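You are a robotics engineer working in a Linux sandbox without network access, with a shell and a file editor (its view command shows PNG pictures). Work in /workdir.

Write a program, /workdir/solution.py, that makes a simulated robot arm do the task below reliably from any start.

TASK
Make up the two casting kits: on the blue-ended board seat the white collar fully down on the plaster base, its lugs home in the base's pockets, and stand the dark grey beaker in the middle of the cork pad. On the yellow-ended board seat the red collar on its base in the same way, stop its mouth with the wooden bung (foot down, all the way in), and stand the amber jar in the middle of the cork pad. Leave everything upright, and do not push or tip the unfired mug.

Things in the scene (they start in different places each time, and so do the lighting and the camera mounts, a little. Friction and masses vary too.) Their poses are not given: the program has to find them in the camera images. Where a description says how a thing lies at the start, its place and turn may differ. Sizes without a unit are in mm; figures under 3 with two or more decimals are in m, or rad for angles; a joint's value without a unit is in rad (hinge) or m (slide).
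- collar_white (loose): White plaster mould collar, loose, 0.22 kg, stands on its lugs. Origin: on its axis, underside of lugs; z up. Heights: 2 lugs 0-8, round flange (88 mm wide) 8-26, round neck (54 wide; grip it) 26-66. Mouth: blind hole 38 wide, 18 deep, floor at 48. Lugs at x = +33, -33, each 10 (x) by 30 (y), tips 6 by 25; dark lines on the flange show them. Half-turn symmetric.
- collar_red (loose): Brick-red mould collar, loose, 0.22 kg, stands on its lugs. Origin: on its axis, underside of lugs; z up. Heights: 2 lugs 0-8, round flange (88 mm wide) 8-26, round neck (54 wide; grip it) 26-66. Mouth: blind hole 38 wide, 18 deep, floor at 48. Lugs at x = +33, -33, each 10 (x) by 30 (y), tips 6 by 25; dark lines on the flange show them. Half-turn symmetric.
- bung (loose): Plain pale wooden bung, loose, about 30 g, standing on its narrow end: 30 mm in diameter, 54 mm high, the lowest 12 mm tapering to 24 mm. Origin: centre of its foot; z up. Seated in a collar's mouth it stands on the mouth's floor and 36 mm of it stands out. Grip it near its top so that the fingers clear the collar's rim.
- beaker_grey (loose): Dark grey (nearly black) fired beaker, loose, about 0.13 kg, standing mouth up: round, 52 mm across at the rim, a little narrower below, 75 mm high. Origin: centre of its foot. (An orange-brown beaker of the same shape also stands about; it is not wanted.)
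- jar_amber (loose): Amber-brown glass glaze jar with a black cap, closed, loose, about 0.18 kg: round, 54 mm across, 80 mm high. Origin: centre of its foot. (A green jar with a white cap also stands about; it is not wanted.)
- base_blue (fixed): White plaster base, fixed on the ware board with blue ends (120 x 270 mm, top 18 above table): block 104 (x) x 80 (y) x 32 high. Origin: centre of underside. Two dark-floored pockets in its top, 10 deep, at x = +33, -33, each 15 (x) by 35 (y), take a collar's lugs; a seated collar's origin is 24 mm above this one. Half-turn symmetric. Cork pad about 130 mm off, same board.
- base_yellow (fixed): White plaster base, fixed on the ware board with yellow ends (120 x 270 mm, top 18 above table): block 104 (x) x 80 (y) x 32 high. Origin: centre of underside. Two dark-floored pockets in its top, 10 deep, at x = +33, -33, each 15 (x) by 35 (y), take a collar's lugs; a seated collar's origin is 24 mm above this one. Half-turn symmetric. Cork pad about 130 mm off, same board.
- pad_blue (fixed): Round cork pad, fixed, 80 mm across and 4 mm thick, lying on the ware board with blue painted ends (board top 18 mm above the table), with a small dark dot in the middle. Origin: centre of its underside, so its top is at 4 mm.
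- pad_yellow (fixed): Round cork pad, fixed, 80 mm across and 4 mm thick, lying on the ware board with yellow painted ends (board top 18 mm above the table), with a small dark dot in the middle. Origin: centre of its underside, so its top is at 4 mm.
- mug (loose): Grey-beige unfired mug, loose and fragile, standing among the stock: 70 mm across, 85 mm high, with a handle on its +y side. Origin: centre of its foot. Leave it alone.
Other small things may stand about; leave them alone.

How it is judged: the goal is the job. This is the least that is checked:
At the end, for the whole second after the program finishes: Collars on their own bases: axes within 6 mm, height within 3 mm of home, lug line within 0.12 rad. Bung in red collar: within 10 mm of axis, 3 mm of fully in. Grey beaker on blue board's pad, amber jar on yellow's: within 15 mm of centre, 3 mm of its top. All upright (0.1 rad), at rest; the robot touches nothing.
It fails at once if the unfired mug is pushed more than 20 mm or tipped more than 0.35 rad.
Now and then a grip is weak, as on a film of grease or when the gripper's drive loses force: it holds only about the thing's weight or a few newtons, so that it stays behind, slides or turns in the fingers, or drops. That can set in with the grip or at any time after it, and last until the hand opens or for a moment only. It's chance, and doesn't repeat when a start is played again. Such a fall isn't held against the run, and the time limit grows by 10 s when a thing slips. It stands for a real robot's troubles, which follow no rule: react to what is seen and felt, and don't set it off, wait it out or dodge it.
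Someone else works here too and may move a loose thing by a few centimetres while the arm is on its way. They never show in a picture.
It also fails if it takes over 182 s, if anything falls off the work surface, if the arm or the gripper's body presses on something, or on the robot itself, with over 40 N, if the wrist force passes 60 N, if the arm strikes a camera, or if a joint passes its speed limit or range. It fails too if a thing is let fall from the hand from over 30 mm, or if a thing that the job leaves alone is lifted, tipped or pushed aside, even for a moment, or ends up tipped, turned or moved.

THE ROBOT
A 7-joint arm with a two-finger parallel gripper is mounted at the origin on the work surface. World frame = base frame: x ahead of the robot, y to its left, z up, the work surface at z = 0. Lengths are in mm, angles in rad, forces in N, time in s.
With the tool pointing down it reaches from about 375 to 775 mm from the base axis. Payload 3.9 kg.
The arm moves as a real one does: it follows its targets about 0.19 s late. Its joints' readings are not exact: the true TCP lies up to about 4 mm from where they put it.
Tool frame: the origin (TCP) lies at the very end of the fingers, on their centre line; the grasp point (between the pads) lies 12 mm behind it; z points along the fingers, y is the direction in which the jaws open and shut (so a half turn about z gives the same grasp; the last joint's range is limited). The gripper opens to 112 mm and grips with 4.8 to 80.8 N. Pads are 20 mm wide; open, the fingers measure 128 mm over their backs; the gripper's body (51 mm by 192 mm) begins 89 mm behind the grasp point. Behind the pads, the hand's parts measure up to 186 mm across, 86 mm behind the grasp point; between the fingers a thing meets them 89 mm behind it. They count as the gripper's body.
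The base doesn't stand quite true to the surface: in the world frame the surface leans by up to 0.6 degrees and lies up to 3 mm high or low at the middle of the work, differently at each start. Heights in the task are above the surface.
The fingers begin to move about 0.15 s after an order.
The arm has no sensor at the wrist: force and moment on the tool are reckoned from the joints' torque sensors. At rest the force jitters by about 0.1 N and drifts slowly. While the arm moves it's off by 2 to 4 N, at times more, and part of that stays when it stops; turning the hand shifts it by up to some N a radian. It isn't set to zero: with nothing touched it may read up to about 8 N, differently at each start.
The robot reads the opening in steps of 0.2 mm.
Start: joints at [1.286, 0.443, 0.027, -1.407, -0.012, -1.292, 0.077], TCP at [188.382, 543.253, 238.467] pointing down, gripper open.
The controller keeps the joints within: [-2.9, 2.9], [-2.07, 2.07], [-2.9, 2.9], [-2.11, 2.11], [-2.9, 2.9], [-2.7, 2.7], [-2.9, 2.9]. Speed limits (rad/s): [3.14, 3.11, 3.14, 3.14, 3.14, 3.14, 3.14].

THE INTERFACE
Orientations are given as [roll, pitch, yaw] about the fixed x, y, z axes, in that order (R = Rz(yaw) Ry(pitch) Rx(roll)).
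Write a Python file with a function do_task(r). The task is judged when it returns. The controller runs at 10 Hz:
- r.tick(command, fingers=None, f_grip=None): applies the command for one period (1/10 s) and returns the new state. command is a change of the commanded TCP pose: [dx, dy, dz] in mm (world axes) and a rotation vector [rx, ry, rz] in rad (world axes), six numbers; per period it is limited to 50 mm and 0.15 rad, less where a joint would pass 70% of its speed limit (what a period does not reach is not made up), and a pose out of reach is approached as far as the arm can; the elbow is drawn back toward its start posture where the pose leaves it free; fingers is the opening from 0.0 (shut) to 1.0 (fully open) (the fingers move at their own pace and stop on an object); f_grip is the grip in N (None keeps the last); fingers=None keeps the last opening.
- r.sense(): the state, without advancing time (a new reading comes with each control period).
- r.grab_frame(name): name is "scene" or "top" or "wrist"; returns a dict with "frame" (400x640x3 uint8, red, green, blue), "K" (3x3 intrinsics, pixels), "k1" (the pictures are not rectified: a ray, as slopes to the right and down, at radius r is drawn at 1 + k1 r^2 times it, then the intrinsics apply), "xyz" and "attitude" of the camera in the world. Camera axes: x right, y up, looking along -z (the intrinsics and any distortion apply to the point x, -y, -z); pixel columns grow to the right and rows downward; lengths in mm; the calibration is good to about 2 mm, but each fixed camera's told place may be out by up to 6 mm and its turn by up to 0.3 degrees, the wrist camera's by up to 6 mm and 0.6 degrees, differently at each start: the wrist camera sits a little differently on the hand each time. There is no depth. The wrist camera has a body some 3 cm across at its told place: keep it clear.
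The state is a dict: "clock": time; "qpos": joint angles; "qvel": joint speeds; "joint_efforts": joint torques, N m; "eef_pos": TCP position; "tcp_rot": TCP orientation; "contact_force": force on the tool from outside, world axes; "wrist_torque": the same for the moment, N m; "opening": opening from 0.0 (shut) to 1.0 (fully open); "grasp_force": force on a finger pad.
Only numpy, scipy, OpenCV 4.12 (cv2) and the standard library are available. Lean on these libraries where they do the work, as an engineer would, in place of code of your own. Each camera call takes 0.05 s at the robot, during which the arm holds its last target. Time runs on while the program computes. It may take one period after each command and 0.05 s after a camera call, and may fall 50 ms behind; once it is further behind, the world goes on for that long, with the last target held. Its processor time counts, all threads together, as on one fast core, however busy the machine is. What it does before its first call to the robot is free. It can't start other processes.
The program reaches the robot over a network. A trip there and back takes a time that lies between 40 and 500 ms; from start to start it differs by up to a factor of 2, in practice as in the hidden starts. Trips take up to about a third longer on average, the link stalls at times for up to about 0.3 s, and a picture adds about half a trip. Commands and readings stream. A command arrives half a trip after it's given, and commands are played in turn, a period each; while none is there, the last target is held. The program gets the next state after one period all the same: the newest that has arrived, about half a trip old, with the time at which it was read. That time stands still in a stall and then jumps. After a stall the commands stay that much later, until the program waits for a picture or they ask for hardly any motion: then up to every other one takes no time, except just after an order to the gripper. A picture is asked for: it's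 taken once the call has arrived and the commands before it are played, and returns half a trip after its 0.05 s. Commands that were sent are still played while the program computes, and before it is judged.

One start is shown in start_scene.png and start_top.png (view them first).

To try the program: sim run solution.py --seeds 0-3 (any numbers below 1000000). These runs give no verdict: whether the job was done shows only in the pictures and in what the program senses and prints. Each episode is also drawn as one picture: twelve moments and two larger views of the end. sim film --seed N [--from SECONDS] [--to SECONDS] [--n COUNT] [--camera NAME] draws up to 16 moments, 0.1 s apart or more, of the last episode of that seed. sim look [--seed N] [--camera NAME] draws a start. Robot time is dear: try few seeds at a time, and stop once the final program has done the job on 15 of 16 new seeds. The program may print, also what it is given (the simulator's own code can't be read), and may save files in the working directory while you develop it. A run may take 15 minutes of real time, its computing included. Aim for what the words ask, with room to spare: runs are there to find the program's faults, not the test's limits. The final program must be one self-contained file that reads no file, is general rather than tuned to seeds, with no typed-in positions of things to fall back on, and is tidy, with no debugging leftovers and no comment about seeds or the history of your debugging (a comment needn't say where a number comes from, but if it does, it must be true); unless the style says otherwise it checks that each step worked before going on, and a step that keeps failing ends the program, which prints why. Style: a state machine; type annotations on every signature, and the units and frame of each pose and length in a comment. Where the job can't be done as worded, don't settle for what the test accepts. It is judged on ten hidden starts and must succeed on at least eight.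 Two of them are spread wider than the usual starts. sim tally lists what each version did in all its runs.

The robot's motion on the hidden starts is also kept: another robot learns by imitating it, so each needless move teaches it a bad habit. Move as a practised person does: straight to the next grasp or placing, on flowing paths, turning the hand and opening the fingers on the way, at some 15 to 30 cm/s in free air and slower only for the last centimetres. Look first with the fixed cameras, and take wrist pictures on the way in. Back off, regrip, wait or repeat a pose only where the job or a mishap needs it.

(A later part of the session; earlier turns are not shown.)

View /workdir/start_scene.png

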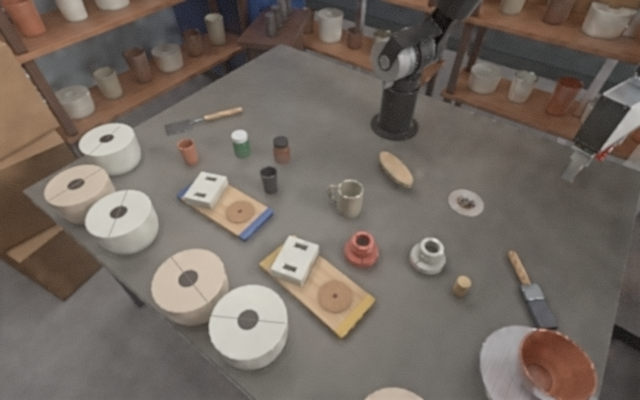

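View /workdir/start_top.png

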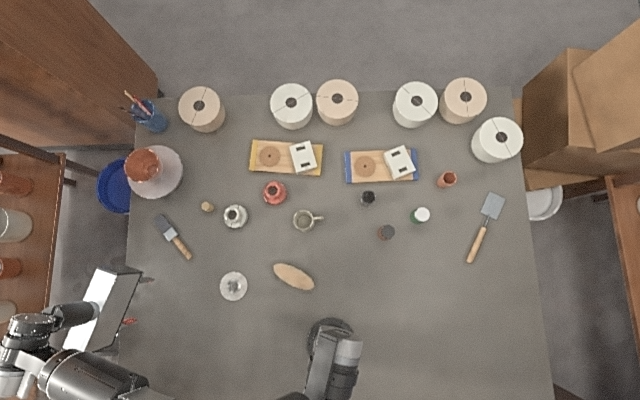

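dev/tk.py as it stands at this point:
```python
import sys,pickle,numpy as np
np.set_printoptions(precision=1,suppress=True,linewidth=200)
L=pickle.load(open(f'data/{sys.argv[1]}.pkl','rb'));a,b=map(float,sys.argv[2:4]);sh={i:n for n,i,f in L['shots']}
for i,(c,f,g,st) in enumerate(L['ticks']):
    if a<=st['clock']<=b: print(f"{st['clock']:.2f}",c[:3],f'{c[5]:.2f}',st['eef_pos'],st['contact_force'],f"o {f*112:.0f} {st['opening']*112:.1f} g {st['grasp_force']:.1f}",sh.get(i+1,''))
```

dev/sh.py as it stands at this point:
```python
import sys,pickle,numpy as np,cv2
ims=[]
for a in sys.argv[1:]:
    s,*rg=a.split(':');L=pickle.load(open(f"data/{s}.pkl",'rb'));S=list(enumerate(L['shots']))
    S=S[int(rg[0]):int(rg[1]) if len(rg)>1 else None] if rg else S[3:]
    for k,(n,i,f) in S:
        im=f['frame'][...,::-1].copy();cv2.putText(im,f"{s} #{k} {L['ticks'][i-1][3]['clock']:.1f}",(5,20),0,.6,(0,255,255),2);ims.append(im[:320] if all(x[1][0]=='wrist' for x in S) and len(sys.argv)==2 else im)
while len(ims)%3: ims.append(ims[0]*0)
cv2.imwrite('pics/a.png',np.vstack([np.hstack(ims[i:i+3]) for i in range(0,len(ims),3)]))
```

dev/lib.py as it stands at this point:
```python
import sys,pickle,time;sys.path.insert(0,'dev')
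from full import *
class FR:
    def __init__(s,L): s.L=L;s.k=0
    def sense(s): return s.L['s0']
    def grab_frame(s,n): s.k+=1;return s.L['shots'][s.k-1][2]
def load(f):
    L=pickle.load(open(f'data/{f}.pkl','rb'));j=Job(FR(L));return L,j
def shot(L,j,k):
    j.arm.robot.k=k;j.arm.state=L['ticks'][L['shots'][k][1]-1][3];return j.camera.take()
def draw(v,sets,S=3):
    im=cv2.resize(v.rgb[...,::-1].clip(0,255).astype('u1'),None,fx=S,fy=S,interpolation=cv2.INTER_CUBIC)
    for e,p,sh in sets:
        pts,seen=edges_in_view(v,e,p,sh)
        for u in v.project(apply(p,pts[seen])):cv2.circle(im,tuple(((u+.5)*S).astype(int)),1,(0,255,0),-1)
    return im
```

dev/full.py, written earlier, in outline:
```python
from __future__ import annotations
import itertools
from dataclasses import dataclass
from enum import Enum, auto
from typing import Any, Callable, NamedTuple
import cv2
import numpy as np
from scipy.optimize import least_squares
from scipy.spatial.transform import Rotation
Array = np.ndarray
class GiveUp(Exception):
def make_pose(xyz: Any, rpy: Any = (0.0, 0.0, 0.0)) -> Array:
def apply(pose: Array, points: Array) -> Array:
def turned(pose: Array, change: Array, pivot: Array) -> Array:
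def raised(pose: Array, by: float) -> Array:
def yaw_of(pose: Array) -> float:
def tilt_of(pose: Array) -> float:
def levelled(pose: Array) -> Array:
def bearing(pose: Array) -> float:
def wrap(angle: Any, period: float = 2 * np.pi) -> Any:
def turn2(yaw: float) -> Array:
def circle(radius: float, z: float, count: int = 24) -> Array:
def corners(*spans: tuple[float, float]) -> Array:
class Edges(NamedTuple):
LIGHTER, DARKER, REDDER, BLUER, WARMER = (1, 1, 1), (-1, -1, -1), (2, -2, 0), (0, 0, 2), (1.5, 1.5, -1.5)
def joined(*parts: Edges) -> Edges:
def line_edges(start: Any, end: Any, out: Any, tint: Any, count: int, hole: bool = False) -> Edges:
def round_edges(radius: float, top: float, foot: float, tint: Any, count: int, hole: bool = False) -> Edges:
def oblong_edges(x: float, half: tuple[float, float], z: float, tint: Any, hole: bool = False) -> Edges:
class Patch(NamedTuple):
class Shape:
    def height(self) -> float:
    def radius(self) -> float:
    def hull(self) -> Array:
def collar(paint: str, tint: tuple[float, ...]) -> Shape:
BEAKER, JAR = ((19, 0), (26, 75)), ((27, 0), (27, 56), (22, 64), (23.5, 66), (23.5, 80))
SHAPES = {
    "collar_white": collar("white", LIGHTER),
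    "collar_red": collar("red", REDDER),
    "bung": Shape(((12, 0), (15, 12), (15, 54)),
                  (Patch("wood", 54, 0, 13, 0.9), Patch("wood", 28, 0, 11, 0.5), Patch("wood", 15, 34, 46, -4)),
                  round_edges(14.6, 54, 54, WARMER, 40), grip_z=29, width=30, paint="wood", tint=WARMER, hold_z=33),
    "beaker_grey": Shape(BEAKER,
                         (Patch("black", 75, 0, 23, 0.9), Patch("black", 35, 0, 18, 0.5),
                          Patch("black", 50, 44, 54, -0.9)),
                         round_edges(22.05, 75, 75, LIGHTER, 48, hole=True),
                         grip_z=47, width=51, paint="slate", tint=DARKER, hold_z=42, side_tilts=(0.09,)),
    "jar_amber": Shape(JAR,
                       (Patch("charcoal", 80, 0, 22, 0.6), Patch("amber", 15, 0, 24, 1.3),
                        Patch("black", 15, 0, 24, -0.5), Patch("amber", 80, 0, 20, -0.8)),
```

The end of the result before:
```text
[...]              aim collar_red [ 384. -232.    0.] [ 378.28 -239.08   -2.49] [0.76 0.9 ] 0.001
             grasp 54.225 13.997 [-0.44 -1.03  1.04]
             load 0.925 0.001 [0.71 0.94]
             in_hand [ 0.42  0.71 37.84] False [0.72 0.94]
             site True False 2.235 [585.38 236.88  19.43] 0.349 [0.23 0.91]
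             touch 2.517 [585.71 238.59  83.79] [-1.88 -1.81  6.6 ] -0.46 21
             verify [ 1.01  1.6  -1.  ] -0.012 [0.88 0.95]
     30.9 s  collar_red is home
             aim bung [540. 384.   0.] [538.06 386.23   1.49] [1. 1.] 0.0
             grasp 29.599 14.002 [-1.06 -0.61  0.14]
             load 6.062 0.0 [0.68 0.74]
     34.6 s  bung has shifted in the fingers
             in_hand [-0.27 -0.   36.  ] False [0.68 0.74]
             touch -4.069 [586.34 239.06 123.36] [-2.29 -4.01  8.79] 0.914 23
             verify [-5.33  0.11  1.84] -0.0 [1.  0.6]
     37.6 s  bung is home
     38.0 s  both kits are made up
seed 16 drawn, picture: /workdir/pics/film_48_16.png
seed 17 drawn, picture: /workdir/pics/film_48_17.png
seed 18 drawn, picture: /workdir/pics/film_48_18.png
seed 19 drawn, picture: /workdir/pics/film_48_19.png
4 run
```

```bash
cd /workdir && python3 dev/tk.py r16 3 4.8; echo; python3 dev/tk.py r17 3.2 4.8; python3 dev/tk.py r17 5.8 7.4;  python3 - <<'EOF'
import pickle
for f in ('r16','r17','r19'):
    L=pickle.load(open(f'data/{f}.pkl','rb'))
    print(f,[(k,round(L['ticks'][s[1]-1][3]['clock'],1)) for k,s in enumerate(L['shots'])])
    F=[(round(t[3]['clock'],1),t[3]['contact_force'].round()) for t in L['ticks'] if (t[3]['contact_force']**2).sum()>18**2];print(F)
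EOF
```

```text
3.02 [ 0.   0.  -9.7] -0.00 [419.1 357.1  80.9] [2.5 0.9 1.2] o 83 83.1 g 0.0 
3.12 [ 0.   0.  -3.2] -0.00 [418.8 357.4  68.8] [ 2.3 -0.6  0.8] o 83 83.1 g 0.0 
3.23 [0.  0.  0.8] 0.00 [418.5 357.4  57.5] [ 0.5 -0.8  0.1] o 0 83.1 g 0.0 
3.32 [0. 0. 0.] 0.00 [418.3 357.3  52.2] [ 1.7 -0.   0.1] o 0 83.1 g 0.0 
3.42 [0. 0. 0.] 0.00 [418.3 357.7  49.7] [0.8 0.6 1.4] o 0 77.9 g 0.0 
3.52 [0. 0. 0.] 0.00 [418.3 358.2  49.4] [0.9 0.5 1.2] o 0 66.5 g 0.0 
3.62 [0. 0. 0.] 0.00 [418.1 358.4  49.1] [1.1 0.5 1.2] o 0 54.0 g 0.0 
3.73 [0. 0. 0.] 0.00 [418.1 358.4  49. ] [0.3 0.3 5.7] o 0 51.9 g 14.2 
3.83 [0.  0.  3.3] 0.00 [418.2 358.4  48.9] [0.9 0.6 5.8] o 0 51.9 g 14.1 
3.92 [0.  0.  9.8] 0.00 [418.2 358.3  48.8] [0.4 0.4 6.2] o 0 51.9 g 14.2 
4.03 [ 0.   0.  16.3] 0.00 [418.4 358.1  48.8] [2.  1.5 3.3] o 0 51.9 g 14.0 
4.13 [ 2.4 -2.6 18.7] -0.01 [416.7 355.3  54.2] [ 2.2 -0.8  2. ] o 0 47.8 g 14.2 
4.23 [ 7.3 -7.8 18.7] -0.02 [416.2 354.7  67. ] [ 0.9  0.4 -0.6] o 0 47.8 g 14.0 
4.33 [ 12.1 -13.1  16.3] -0.03 [418.2 354.2  82.6] [0.6 0.5 0.5] o 0 44.8 g 0.0 
4.42 [ 16.9 -18.3   9.8] -0.04 [422.7 350.9 100.6] [0.1 0.4 2.6] o 0 19.7 g 0.0 
4.53 [ 2.  -2.1  0.8] -0.01 [431.2 343.3 117.2] [-0.1  0.   0.4] o 83 2.8 g 0.0 
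4.62 [-7.2  7.8 -3.4] -0.00 [444.7 329.5 130.1] [ 0.1 -1.8  1.9] o 83 0.5 g 0.0 
4.72 [-12.   12.9 -10.3] -0.00 [453.9 319.3 136.9] [ 2.8 -1.9  2.2] o 83 5.4 g 0.0 

3.28 [0.  0.  0.8] 0.00 [479.5 434.5  66.6] [ 3.8 -0.3 -2.1] o 0 83.1 g 0.0 
3.38 [0. 0. 0.] 0.00 [479.1 434.   58.4] [ 2.8 -0.2  0.2] o 0 83.1 g 0.0 
3.48 [0. 0. 0.] 0.00 [479.1 433.9  54.6] [ 3.1 -0.8  1. ] o 0 80.3 g 0.0 
3.58 [0. 0. 0.] 0.00 [479.4 434.   54. ] [ 3.2 -1.7  1.2] o 0 69.4 g 0.0 
3.68 [0. 0. 0.] 0.00 [479.4 434.   53.7] [ 3.2 -1.4  1. ] o 0 57.1 g 0.0 
3.77 [0. 0. 0.] 0.00 [479.4 434.   53.5] [ 3.2 -1.1  3.1] o 0 51.4 g 14.0 
3.87 [0.  0.  3.6] 0.00 [479.4 434.   53.4] [ 2.5 -1.8  7. ] o 0 51.4 g 14.3 
3.98 [ 0.   0.  10.9] 0.00 [479.4 434.   53.1] [ 4.1 -1.1  2.7] o 0 52.1 g 5.8 
4.08 [ 0.   0.  18.2] 0.00 [479.4 434.   53. ] [ 3.7 -1.3  2.1] o 0 52.3 g 5.7 
4.18 [ 1.1 -3.6 21. ] -0.01 [477.3 431.8  55.4] [ 4.3 -1.7  3.1] o 0 50.4 g 6.0 
4.28 [  3.3 -10.9  18.2] -0.02 [476.7 431.3  67.8] [ 2.8  0.  -2. ] o 0 48.1 g 5.7 
4.38 [  5.5 -18.1  10.9] -0.03 [477.9 431.3  85.2] [3.  0.4 1.7] o 0 46.6 g 0.0 
4.47 [  7.7 -25.4   3.6] -0.04 [480.  426.8 104.4] [ 2.3  1.4 -0.7] o 0 21.5 g 0.0 
4.58 [ 0.9 -2.9  0. ] -0.01 [484.3 416.3 122.5] [ 1.   0.9 -0.6] o 83 2.8 g 0.0 
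4.68 [-3.3 10.8 -2.6] 0.00 [492.6 399.2 134.9] [ 1.9 -0.2 -0.3] o 83 0.5 g 0.0 
4.78 [-5.4 17.9 -7.7] 0.00 [497.3 383.1 139.4] [ 3.6 -2.1 -1.5] o 83 2.6 g 0.0 
5.88 [ 0.   0.  -3.4] -0.00 [479.3 432.7  76.6] [ 3.   2.  -0.8] o 83 83.1 g 0.0 
5.92 [0.  0.  0.8] 0.00 [479.1 432.6  71.3] [ 3.   0.9 -0.4] o 0 83.1 g 0.0 
5.92 [0. 0. 0.] 0.00 [479.1 432.6  71.3] [ 3.   0.9 -0.4] o 0 83.1 g 0.0 
6.17 [0. 0. 0.] 0.00 [478.  432.7  54.2] [ 1.7  1.8 -0.3] o 0 80.3 g 0.0 
6.28 [0. 0. 0.] 0.00 [478.1 433.1  53.7] [1.6 1.6 0. ] o 0 68.4 g 0.0 
6.38 [0. 0. 0.] 0.00 [477.9 433.3  53.5] [ 1.7  1.4 -0.1] o 0 56.1 g 0.0 
6.48 [0. 0. 0.] 0.00 [477.8 433.5  53.4] [2.3 0.7 1.9] o 0 51.4 g 14.0 
6.58 [0.  0.  3.7] 0.00 [477.9 433.5  53.4] [1.  1.3 5. ] o 0 51.4 g 14.2 
6.68 [ 0.  0. 11.] 0.00 [478.1 433.3  53.3] [1.6 2.  2.6] o 0 51.6 g 9.8 
6.78 [ 0.   0.  18.3] 0.00 [478.5 432.6  53.1] [1.  1.5 2.6] o 0 51.6 g 9.7 
6.88 [ 1.1 -3.6 21.1] -0.01 [478.5 431.9  53.1] [2.5 1.5 0.1] o 0 51.6 g 9.6 
6.98 [  3.3 -10.8  18.3] -0.02 [476.5 429.1  59. ] [ 2.8 -0.6 -6.2] o 0 47.8 g 9.1 
7.08 [  5.5 -18.1  11. ] -0.03 [476.9 429.1  74.8] [ 3.8  0.3 -2.1] o 0 47.8 g 9.7 
7.17 [  7.7 -25.3   3.7] -0.04 [478.6 427.6  92.8] [ 2.7  0.5 -1.3] o 0 36.7 g 0.0 
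7.28 [ 0.9 -2.9  0. ] -0.01 [481.4 420.3 112.7] [ 2.1  1.7 -1.4] o 83 9.9 g 0.0 
7.38 [-3.3 10.7 -2.6] 0.00 [487.2 408.6 128.3] [3.1 1.6 0.7] o 83 1.2 g 0.0 
r16 [(0, 43.8), (1, 43.8), (2, 43.8), (3, 2.3), (4, 4.9), (5, 8.1), (6, 8.5), (7, 10.6), (8, 11.8), (9, 15.1), (10, 18.1), (11, 18.9), (12, 23.6), (13, 24.0), (14, 26.0), (15, 28.0), (16, 33.2), (17, 35.6), (18, 37.2), (19, 40.6), (20, 43.5)]
[(9.9, array([-6.,  2., 21.])), (10.0, array([-9.,  2., 29.])), (25.3, array([-4.,  5., 18.])), (25.4, array([-6.,  6., 28.])), (29.8, array([-3., 11., 27.])), (29.9, array([-3., 11., 26.])), (30.0, array([-2.,  9., 19.])), (42.8, array([-5.,  7., 24.])), (42.9, array([-7.,  7., 27.]))]
r17 [(0, 46.8), (1, 46.8), (2, 46.8), (3, 2.4), (4, 5.0), (5, 7.7), (6, 11.7), (7, 12.2), (8, 14.5), (9, 16.1), (10, 20.2), (11, 20.6), (12, 23.1), (13, 24.2), (14, 27.2), (15, 30.5), (16, 31.2), (17, 35.1), (18, 37.6), (19, 39.0), (20, 42.8), (21, 45.4), (22, 46.8)]
[(13.8, array([-1.,  1., 21.])), (13.9, array([-3.,  2., 30.])), (17.8, array([ 2.,  4., 23.])), (44.7, array([ 1.,  1., 23.])), (44.8, array([ 1.,  1., 27.]))]
r19 [(0, 38.0), (1, 38.0), (2, 38.0), (3, 2.4), (4, 5.6), (5, 6.3), (6, 8.0), (7, 9.0), (8, 11.8), (9, 13.9), (10, 15.4), (11, 19.0), (12, 21.9), (13, 23.3), (14, 27.7), (15, 30.9), (16, 31.9), (17, 34.6), (18, 37.6)]
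[(7.4, array([-4., -2., 18.])), (7.5, array([-4., -2., 19.])), (10.6, array([-3., -2., 21.])), (10.7, array([-2., -1., 19.])), (13.3, array([-3.,  0., 18.])), (17.4, array([-4., -0., 20.])), (17.5, array([-3., -1., 21.]))]
```

```bash
cd /workdir && python3 dev/tk.py r16 27.5 30.4; echo; python3 dev/tk.py r17 12 14.2; python3 dev/sh.py r16:0:2 r16:15:16 r17:20:23 r19:17:19 r17:10:12
```

View /workdir/pics/a.png

```text
27.52 [-9.1 -2.1  0. ] -0.10 [ 523.5 -371.1  121.2] [0.2 5.2 2.9] o 60 75.1 g 0.0 
27.62 [-9.1 -2.1  0. ] -0.10 [ 515.1 -373.   121.2] [-0.   4.4  1.2] o 60 70.1 g 0.0 
27.72 [-8.8 -2.  -3.3] -0.10 [ 506.1 -375.   121.2] [-0.4  6.7  1.2] o 60 61.6 g 0.0 
27.82 [-6.3 -1.5 -9.5] -0.07 [ 497.1 -377.1  121. ] [1.1 6.5 2.5] o 60 60.1 g 0.0 
27.92 [-3.8 -0.9 -6.7] -0.04 [ 488.6 -379.1  118.9] [-0.4  3.5  1.4] o 60 59.9 g 0.0 
28.02 [ -1.3  -0.3 -10.2] -0.01 [ 482.  -380.1  113.7] [1.1 5.  1.2] o 60 59.9 g 0.0 wrist
28.27 [ 0.5  0.1 -3.4] 0.01 [ 474.4 -381.5  100.4] [-0.4  6.8  2. ] o 60 59.9 g 0.0 
28.38 [1.6 0.4 0. ] 0.04 [ 472.7 -381.8   95.8] [0.6 5.6 1.9] o 60 59.9 g 0.0 
28.48 [2.4 0.6 0. ] 0.06 [ 473.6 -379.8   91.2] [0.3 6.2 2.1] o 60 59.9 g 0.0 
28.57 [1.6 0.4 0. ] 0.04 [ 474.3 -379.    88.2] [0.4 5.9 1.2] o 60 59.9 g 0.0 
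28.68 [ 0.5  0.1 -3.4] 0.01 [ 475.4 -378.3   85.5] [0.4 6.8 1.3] o 60 59.9 g 0.0 
28.77 [  0.   -0.  -10.1] -0.00 [ 476.5 -377.7   83. ] [1.7 5.9 1.5] o 60 59.9 g 0.0 
28.88 [  0.   -0.  -13.4] -0.00 [ 477.5 -377.7   80.3] [-0.1  5.4  1.4] o 60 59.9 g 0.0 
28.98 [  0.   -0.  -13.4] -0.00 [ 478.9 -378.4   76.5] [0.3 5.1 1.6] o 60 59.9 g 0.0 
29.07 [  0.   -0.  -10.1] -0.00 [ 480.1 -379.1   70.4] [-0.   5.9  2.3] o 60 59.9 g 0.0 
29.18 [ 0.  -0.  -3.4] -0.00 [ 480.  -378.9   58. ] [0.6 6.3 1.3] o 60 59.9 g 0.0 
29.27 [0.  0.  0.8] 0.00 [ 479.2 -378.3   45.3] [-0.3  6.  -0.8] o 0 59.9 g 0.0 
29.38 [0. 0. 0.] 0.00 [ 478.7 -377.9   37.5] [1.  6.7 0.2] o 0 59.9 g 0.0 
29.48 [0. 0. 0.] 0.00 [ 478.7 -378.1   34.8] [-0.4  5.8  1.9] o 0 54.9 g 0.0 
29.57 [0. 0. 0.] 0.00 [ 478.7 -378.2   33.8] [-0.5  5.9  1.9] o 0 43.3 g 0.0 
29.68 [0. 0. 0.] 0.00 [ 478.5 -378.    32.8] [-0.4  6.1  2.2] o 0 31.0 g 0.0 
29.77 [0. 0. 0.] 0.00 [ 478.5 -378.2   32.5] [-3.4 10.9 26.9] o 0 29.6 g 14.0 
29.88 [0.  0.  3.5] 0.00 [ 478.6 -378.5   32.5] [-3.5 10.5 26.3] o 0 29.6 g 14.0 
29.98 [ 0.   0.  10.6] 0.00 [ 478.6 -378.4   32.5] [-2.5  8.6 18.9] o 0 29.6 g 14.0 
30.08 [ 0.   0.  17.6] 0.00 [ 478.8 -378.3   33.1] [-1.   5.3  1. ] o 0 29.6 g 14.0 
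30.18 [ 0.   0.  20.3] 0.00 [ 477.1 -377.    38.2] [-2.2  6.  -0.8] o 0 29.6 g 14.0 
30.27 [ 0.   0.  20.3] 0.00 [ 475.5 -375.9   51.8] [-0.   4.1 -0.1] o 0 29.6 g 14.0 
30.38 [ 0.   0.  20.3] 0.00 [ 477.  -377.    71.1] [0.4 5.2 1.2] o 0 29.6 g 14.0 

12.03 [  7.1 -18.4 -16.6] -0.02 [634.  -90.4 132.2] [ 4.1 -1.5 -2. ] o 0 51.6 g 13.7 
12.13 [  6.5 -11.6 -11.6] -0.01 [636.3 -95.7 128.3] [ 3.2  0.7 -1.4] o 0 51.6 g 13.7 
12.24 [ 2.7 -4.  -3.9] -0.00 [ 640.5 -101.9  120.1] [ 3.6  0.3 -0.2] o 0 51.6 g 13.7 wrist
12.53 [-0. -0. -5.] -0.00 [ 652.8 -125.6   93.5] [ 4.1  0.1 -4. ] o 0 51.6 g 13.7 
12.62 [-0.  -0.  -5.5] -0.00 [ 654.1 -127.    92.8] [ 3.5 -0.1 -2.2] o 0 51.6 g 13.7 
12.72 [-0.  -0.  -3.6] -0.00 [ 656.  -127.6   91.7] [ 2.6 -0.  -2.8] o 0 51.6 g 13.7 
12.83 [ 0.   0.  -2.3] 0.00 [ 658.6 -127.9   88.7] [ 5.1 -1.2 -3.1] o 0 51.6 g 13.7 
12.93 [ 0.   0.  -1.5] 0.00 [ 657.7 -127.9   84. ] [ 4.7 -0.9 -2.9] o 0 51.6 g 13.7 
13.03 [ 0.  0. -1.] 0.00 [ 656.4 -128.    79.4] [ 4.5 -1.2 -2.2] o 0 51.6 g 13.7 
13.13 [ 0.  0. -1.] 0.00 [ 656.  -128.1   76.8] [ 4.1 -1.7 -3.1] o 0 51.6 g 13.7 
13.22 [ 0.  0. -1.] 0.00 [ 655.8 -128.2   75.2] [ 3.6 -1.7 -2.1] o 0 51.6 g 13.7 
13.33 [ 0.   0.  -0.8] 0.00 [ 655.7 -128.2   73.9] [ 4.1 -2.  -2.5] o 0 51.6 g 13.7 
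13.43 [ 0.   0.  -0.3] 0.00 [ 655.6 -128.2   72.8] [ 3.6 -2.2 -2.5] o 0 51.6 g 13.7 
13.52 [ 0.  0. -1.] 0.00 [ 655.5 -128.2   72. ] [ 3.5 -1.4 -2. ] o 0 51.6 g 13.7 
13.63 [ 0.   0.  -0.9] 0.00 [ 655.5 -128.2   71.2] [ 3.5 -1.3  0. ] o 0 51.6 g 13.9 
13.73 [ 0.   0.  -0.8] 0.00 [ 655.8 -128.3   70.9] [ 1.3  0.3 11.1] o 0 51.6 g 14.8 
13.83 [0.  0.  3.5] 0.00 [ 655.9 -128.4   70.8] [-0.9  1.3 21. ] o 76 51.6 g 15.5 
13.93 [0. 0. 0.] 0.00 [ 655.9 -128.4   70.6] [-3.4  2.3 29.6] o 76 51.6 g 16.1 
14.03 [0. 0. 0.] 0.00 [ 655.9 -128.3   69.6] [ 3.  -1.1 -2.8] o 76 53.8 g 0.0 
14.12 [0.  0.  3.9] 0.00 [ 655.  -128.1   68.4] [ 3.5 -0.8 -2.3] o 76 64.2 g 0.0
```

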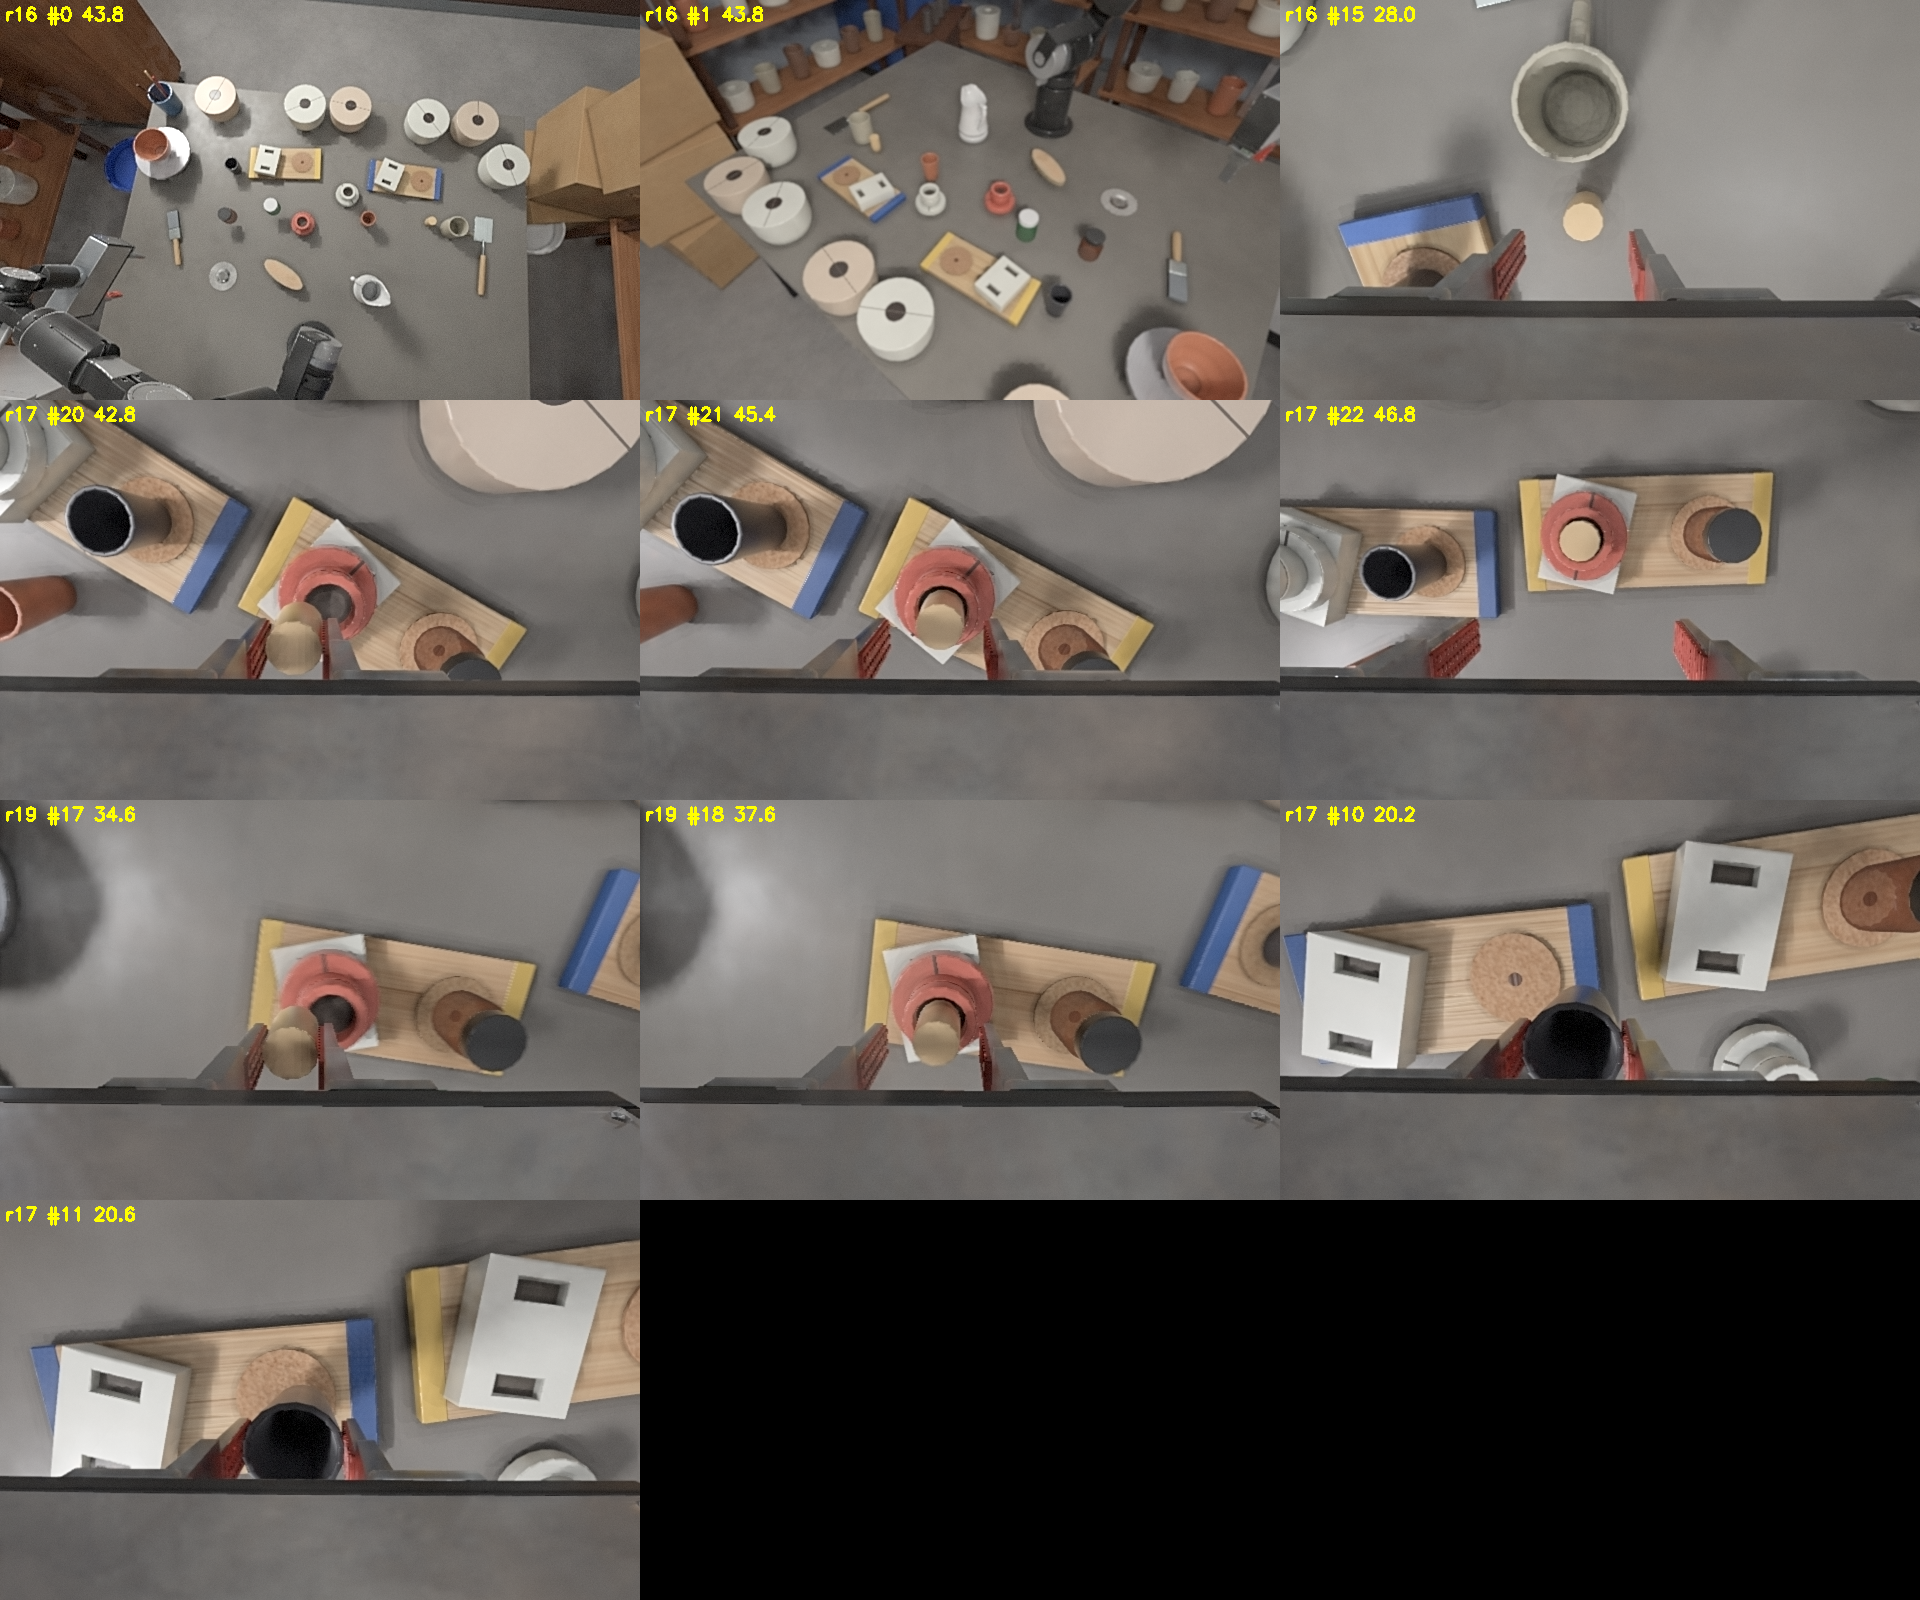

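```bash
cd /workdir && cat > dev/t13.py <<'EOF'
from lib import *
import full,glob
full.DEBUG=lambda *a:None
sh=SHAPES['bung']
A,V,H=[],[],[]
for f in('r3','r4','r5','r6','r16','r17','r18','r19','d15'):
    L,j=load(f);N=L['notes']
    ia=[n for n,(i,a) in enumerate(N) if a[0]=='aim' and a[1]=='bung']
    if not ia: continue
    ia=ia[-1]
    def pic(i):
        k=max(k for k,s in enumerate(L['shots']) if s[1]<=i and s[0]=='wrist');return shot(L,j,k)
    z=np.mean([a[3][2] for i,a in N if a[0]=='aim' and np.linalg.norm(a[3][:2]-N[ia][1][3][:2])<330 and a[1]!='bung'] or [N[ia][1][3][2]])
    A.append((f,pic(N[ia][0])[0],make_pose(N[ia][1][3])))
    t=next(a for i,a in N[ia:] if a[0]=='touch');ih=next(a for i,a in N[ia:] if a[0]=='in_hand')[1]
    i=next(i for i,a in N[ia:] if a[0]=='load');v,tcp=pic(i);H.append((f,v,make_pose(apply(tcp,np.array([0,0,30.])))))
    i=next(i for i,a in N[ia:] if a[0]=='verify');V.append((f,pic(i)[0],make_pose(t[2]-[0,0,30])))
def half(e):
    return e._replace(foot=np.full(len(e.foot),-5000.))
M=dict(now=sh.edges,f14=round_edges(14.8,54,14,WARMER,40),f20=round_edges(14.8,54,20,WARMER,40),f14b=round_edges(14.8,54,14,(0,3,-1),40),f14c=round_edges(14.9,54,14,(1,2,-2),40))
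for nm,e in M.items():
  for cn,C in (('aim',A),('hand',H),('ver',V)):
    r=[fit_edges(v,e,p,(3,3,3,.003,.003,1e-4),7,sh) for f,v,p in C];print(nm,cn,np.array([f.support for f in r]),'z',np.array([f.pose[2,3]-c[2][2,3] for f,c in zip(r,C)]).round(1),'xy',np.array([np.linalg.norm(f.pose[:2,3]-c[2][:2,3]) for f,c in zip(r,C)]).round(1))
ims=[];e=M[sys.argv[1]]
for C in (A,H,V):
  row=[]
  for f,v,p in C:
    ft=fit_edges(v,e,p,(3,3,3,.003,.003,1e-4),7,sh);im=draw(v,[(e,ft.pose,sh)],3);row.append(cv2.getRectSubPix(im,(220,280),tuple((v.project(p[:3,3]+[0,0,40])*3).tolist())))
  ims.append(np.hstack(row))
cv2.imwrite('pics/a.png',np.vstack(ims))
EOF
python3 dev/t13.py f14
```

View /workdir/pics/a.png

```text
now aim [0.97 1.   0.97 1.   1.   0.97 0.95 1.   1.  ] z [-0.7 -0.1 -0.3 -0.5 -0.3 -0.8 -0.2 -0.5 -0.4] xy [0.3 0.  0.1 0.2 0.1 0.3 0.1 0.2 0.1]
now hand [0.89 1.   0.93 0.76 0.79 0.71 0.77 0.58 0.69] z [-2.8 -3.  -1.2 -2.3 -3.7 -2.7 -2.5 -5.3 -2. ] xy [0.3 1.3 0.3 0.8 0.4 0.7 0.3 0.5 0.2]
now ver [0.8  0.78 0.82 0.85 0.85 0.42 0.82 0.6  0.7 ] z [ 3.4  0.9 -0.8 -0.9  1.8 13.4 -1.3  0.3  3.9] xy [0.2 0.9 0.3 0.2 1.6 3.6 0.3 5.8 0.9]
f14 aim [1.   1.   1.   0.95 0.9  1.   1.   0.95 0.93] z [ 0.3 -2.9 -3.3  0.  -0.8 -1.4 -0.9 -0.7 -2.7] xy [0.6 0.8 0.7 0.4 0.1 0.1 0.1 0.1 0.8]
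f14 hand [1.   0.95 0.94 0.76 0.8  0.69 0.97 0.6  0.78] z [-0.3 -2.2 -2.3  0.3 -1.4  0.3 -0.2 -2.6 -1.3] xy [1.6 0.9 0.2 1.  1.3 1.5 1.8 1.7 0.5]
f14 ver [0.82 0.7  0.78 0.9  0.88 0.57 0.85 0.75 0.8 ] z [ 4.6  0.9 -2.  -0.4  0.3 14.5 -0.1  9.5  2.6] xy [0.8 0.8 0.2 0.7 1.2 4.  1.1 2.3 0.7]
f20 aim [0.88 1.   0.95 0.9  0.88 1.   0.95 0.95 0.9 ] z [ 6.   0.4 -0.8  5.8  3.3  2.5  4.9  3.6  1.2] xy [3.7 0.5 0.1 3.5 1.8 1.9 2.6 2.1 1. ]
f20 hand [0.93 0.82 1.   0.71 0.71 0.68 0.86 0.59 0.81] z [ 4.3  1.4 -1.6  5.   2.6  4.6  4.6  0.8  1.5] xy [4.  2.3 1.7 3.5 3.8 3.7 4.5 3.8 2.6]
f20 ver [0.72 0.9  0.85 0.75 0.8  0.6  0.75 0.57 0.82] z [ 8.6 -2.2  0.2  3.2  4.1 -2.5  4.7 14.4  3.3] xy [2.7 1.3 1.3 2.5 3.1 1.9 3.3 3.2 2.1]
f14b aim [1.   1.   0.95 0.93 0.88 1.   1.   0.93 0.9 ] z [ 0.5 -2.9 -3.2  0.5 -0.3 -1.1 -0.7 -0.6 -2.6] xy [0.7 0.8 0.7 0.6 0.2 0.1 0.1 0.2 0.7]
f14b hand [0.93 0.86 0.94 0.9  0.73 0.76 0.97 0.6  0.7 ] z [-0.4 -2.3 -1.9  0.1 -1.7  0.3 -0.3 -2.9 -1.4] xy [1.6 0.8 0.3 0.9 1.2 1.5 1.8 1.6 0.4]
f14b ver [0.82 0.75 0.8  0.8  0.88 0.6  0.85 0.72 0.75] z [ 5.  -0.3 -2.3 -0.7  0.4 15.1 -0.   9.4  2.4] xy [0.9 0.8 0.3 0.6 1.2 4.1 1.1 2.3 0.7]
f14c aim [1.   1.   1.   1.   0.9  1.   1.   0.95 0.9 ] z [-0.5 -3.7 -4.9 -0.8 -1.9 -2.2 -1.8 -1.5 -3.7] xy [0.2 1.  1.1 0.  0.3 0.4 0.4 0.3 1.1]
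f14c hand [0.93 0.9  0.94 0.79 0.79 0.77 0.97 0.53 0.81] z [-1.1 -2.9 -3.2 -0.7 -2.1 -0.6 -1.  -3.1 -2.1] xy [1.3 0.9 0.2 0.6 1.  1.2 1.5 1.5 0.2]
f14c ver [0.88 0.75 0.8  0.9  0.9  0.57 0.88 0.72 0.85] z [ 3.5 -0.1 -2.8 -1.3 -0.6 11.7 -1.   8.2  1.2] xy [0.4 0.8 0.5 0.5 0.9 3.3 0.8 2.4 0.3]
```

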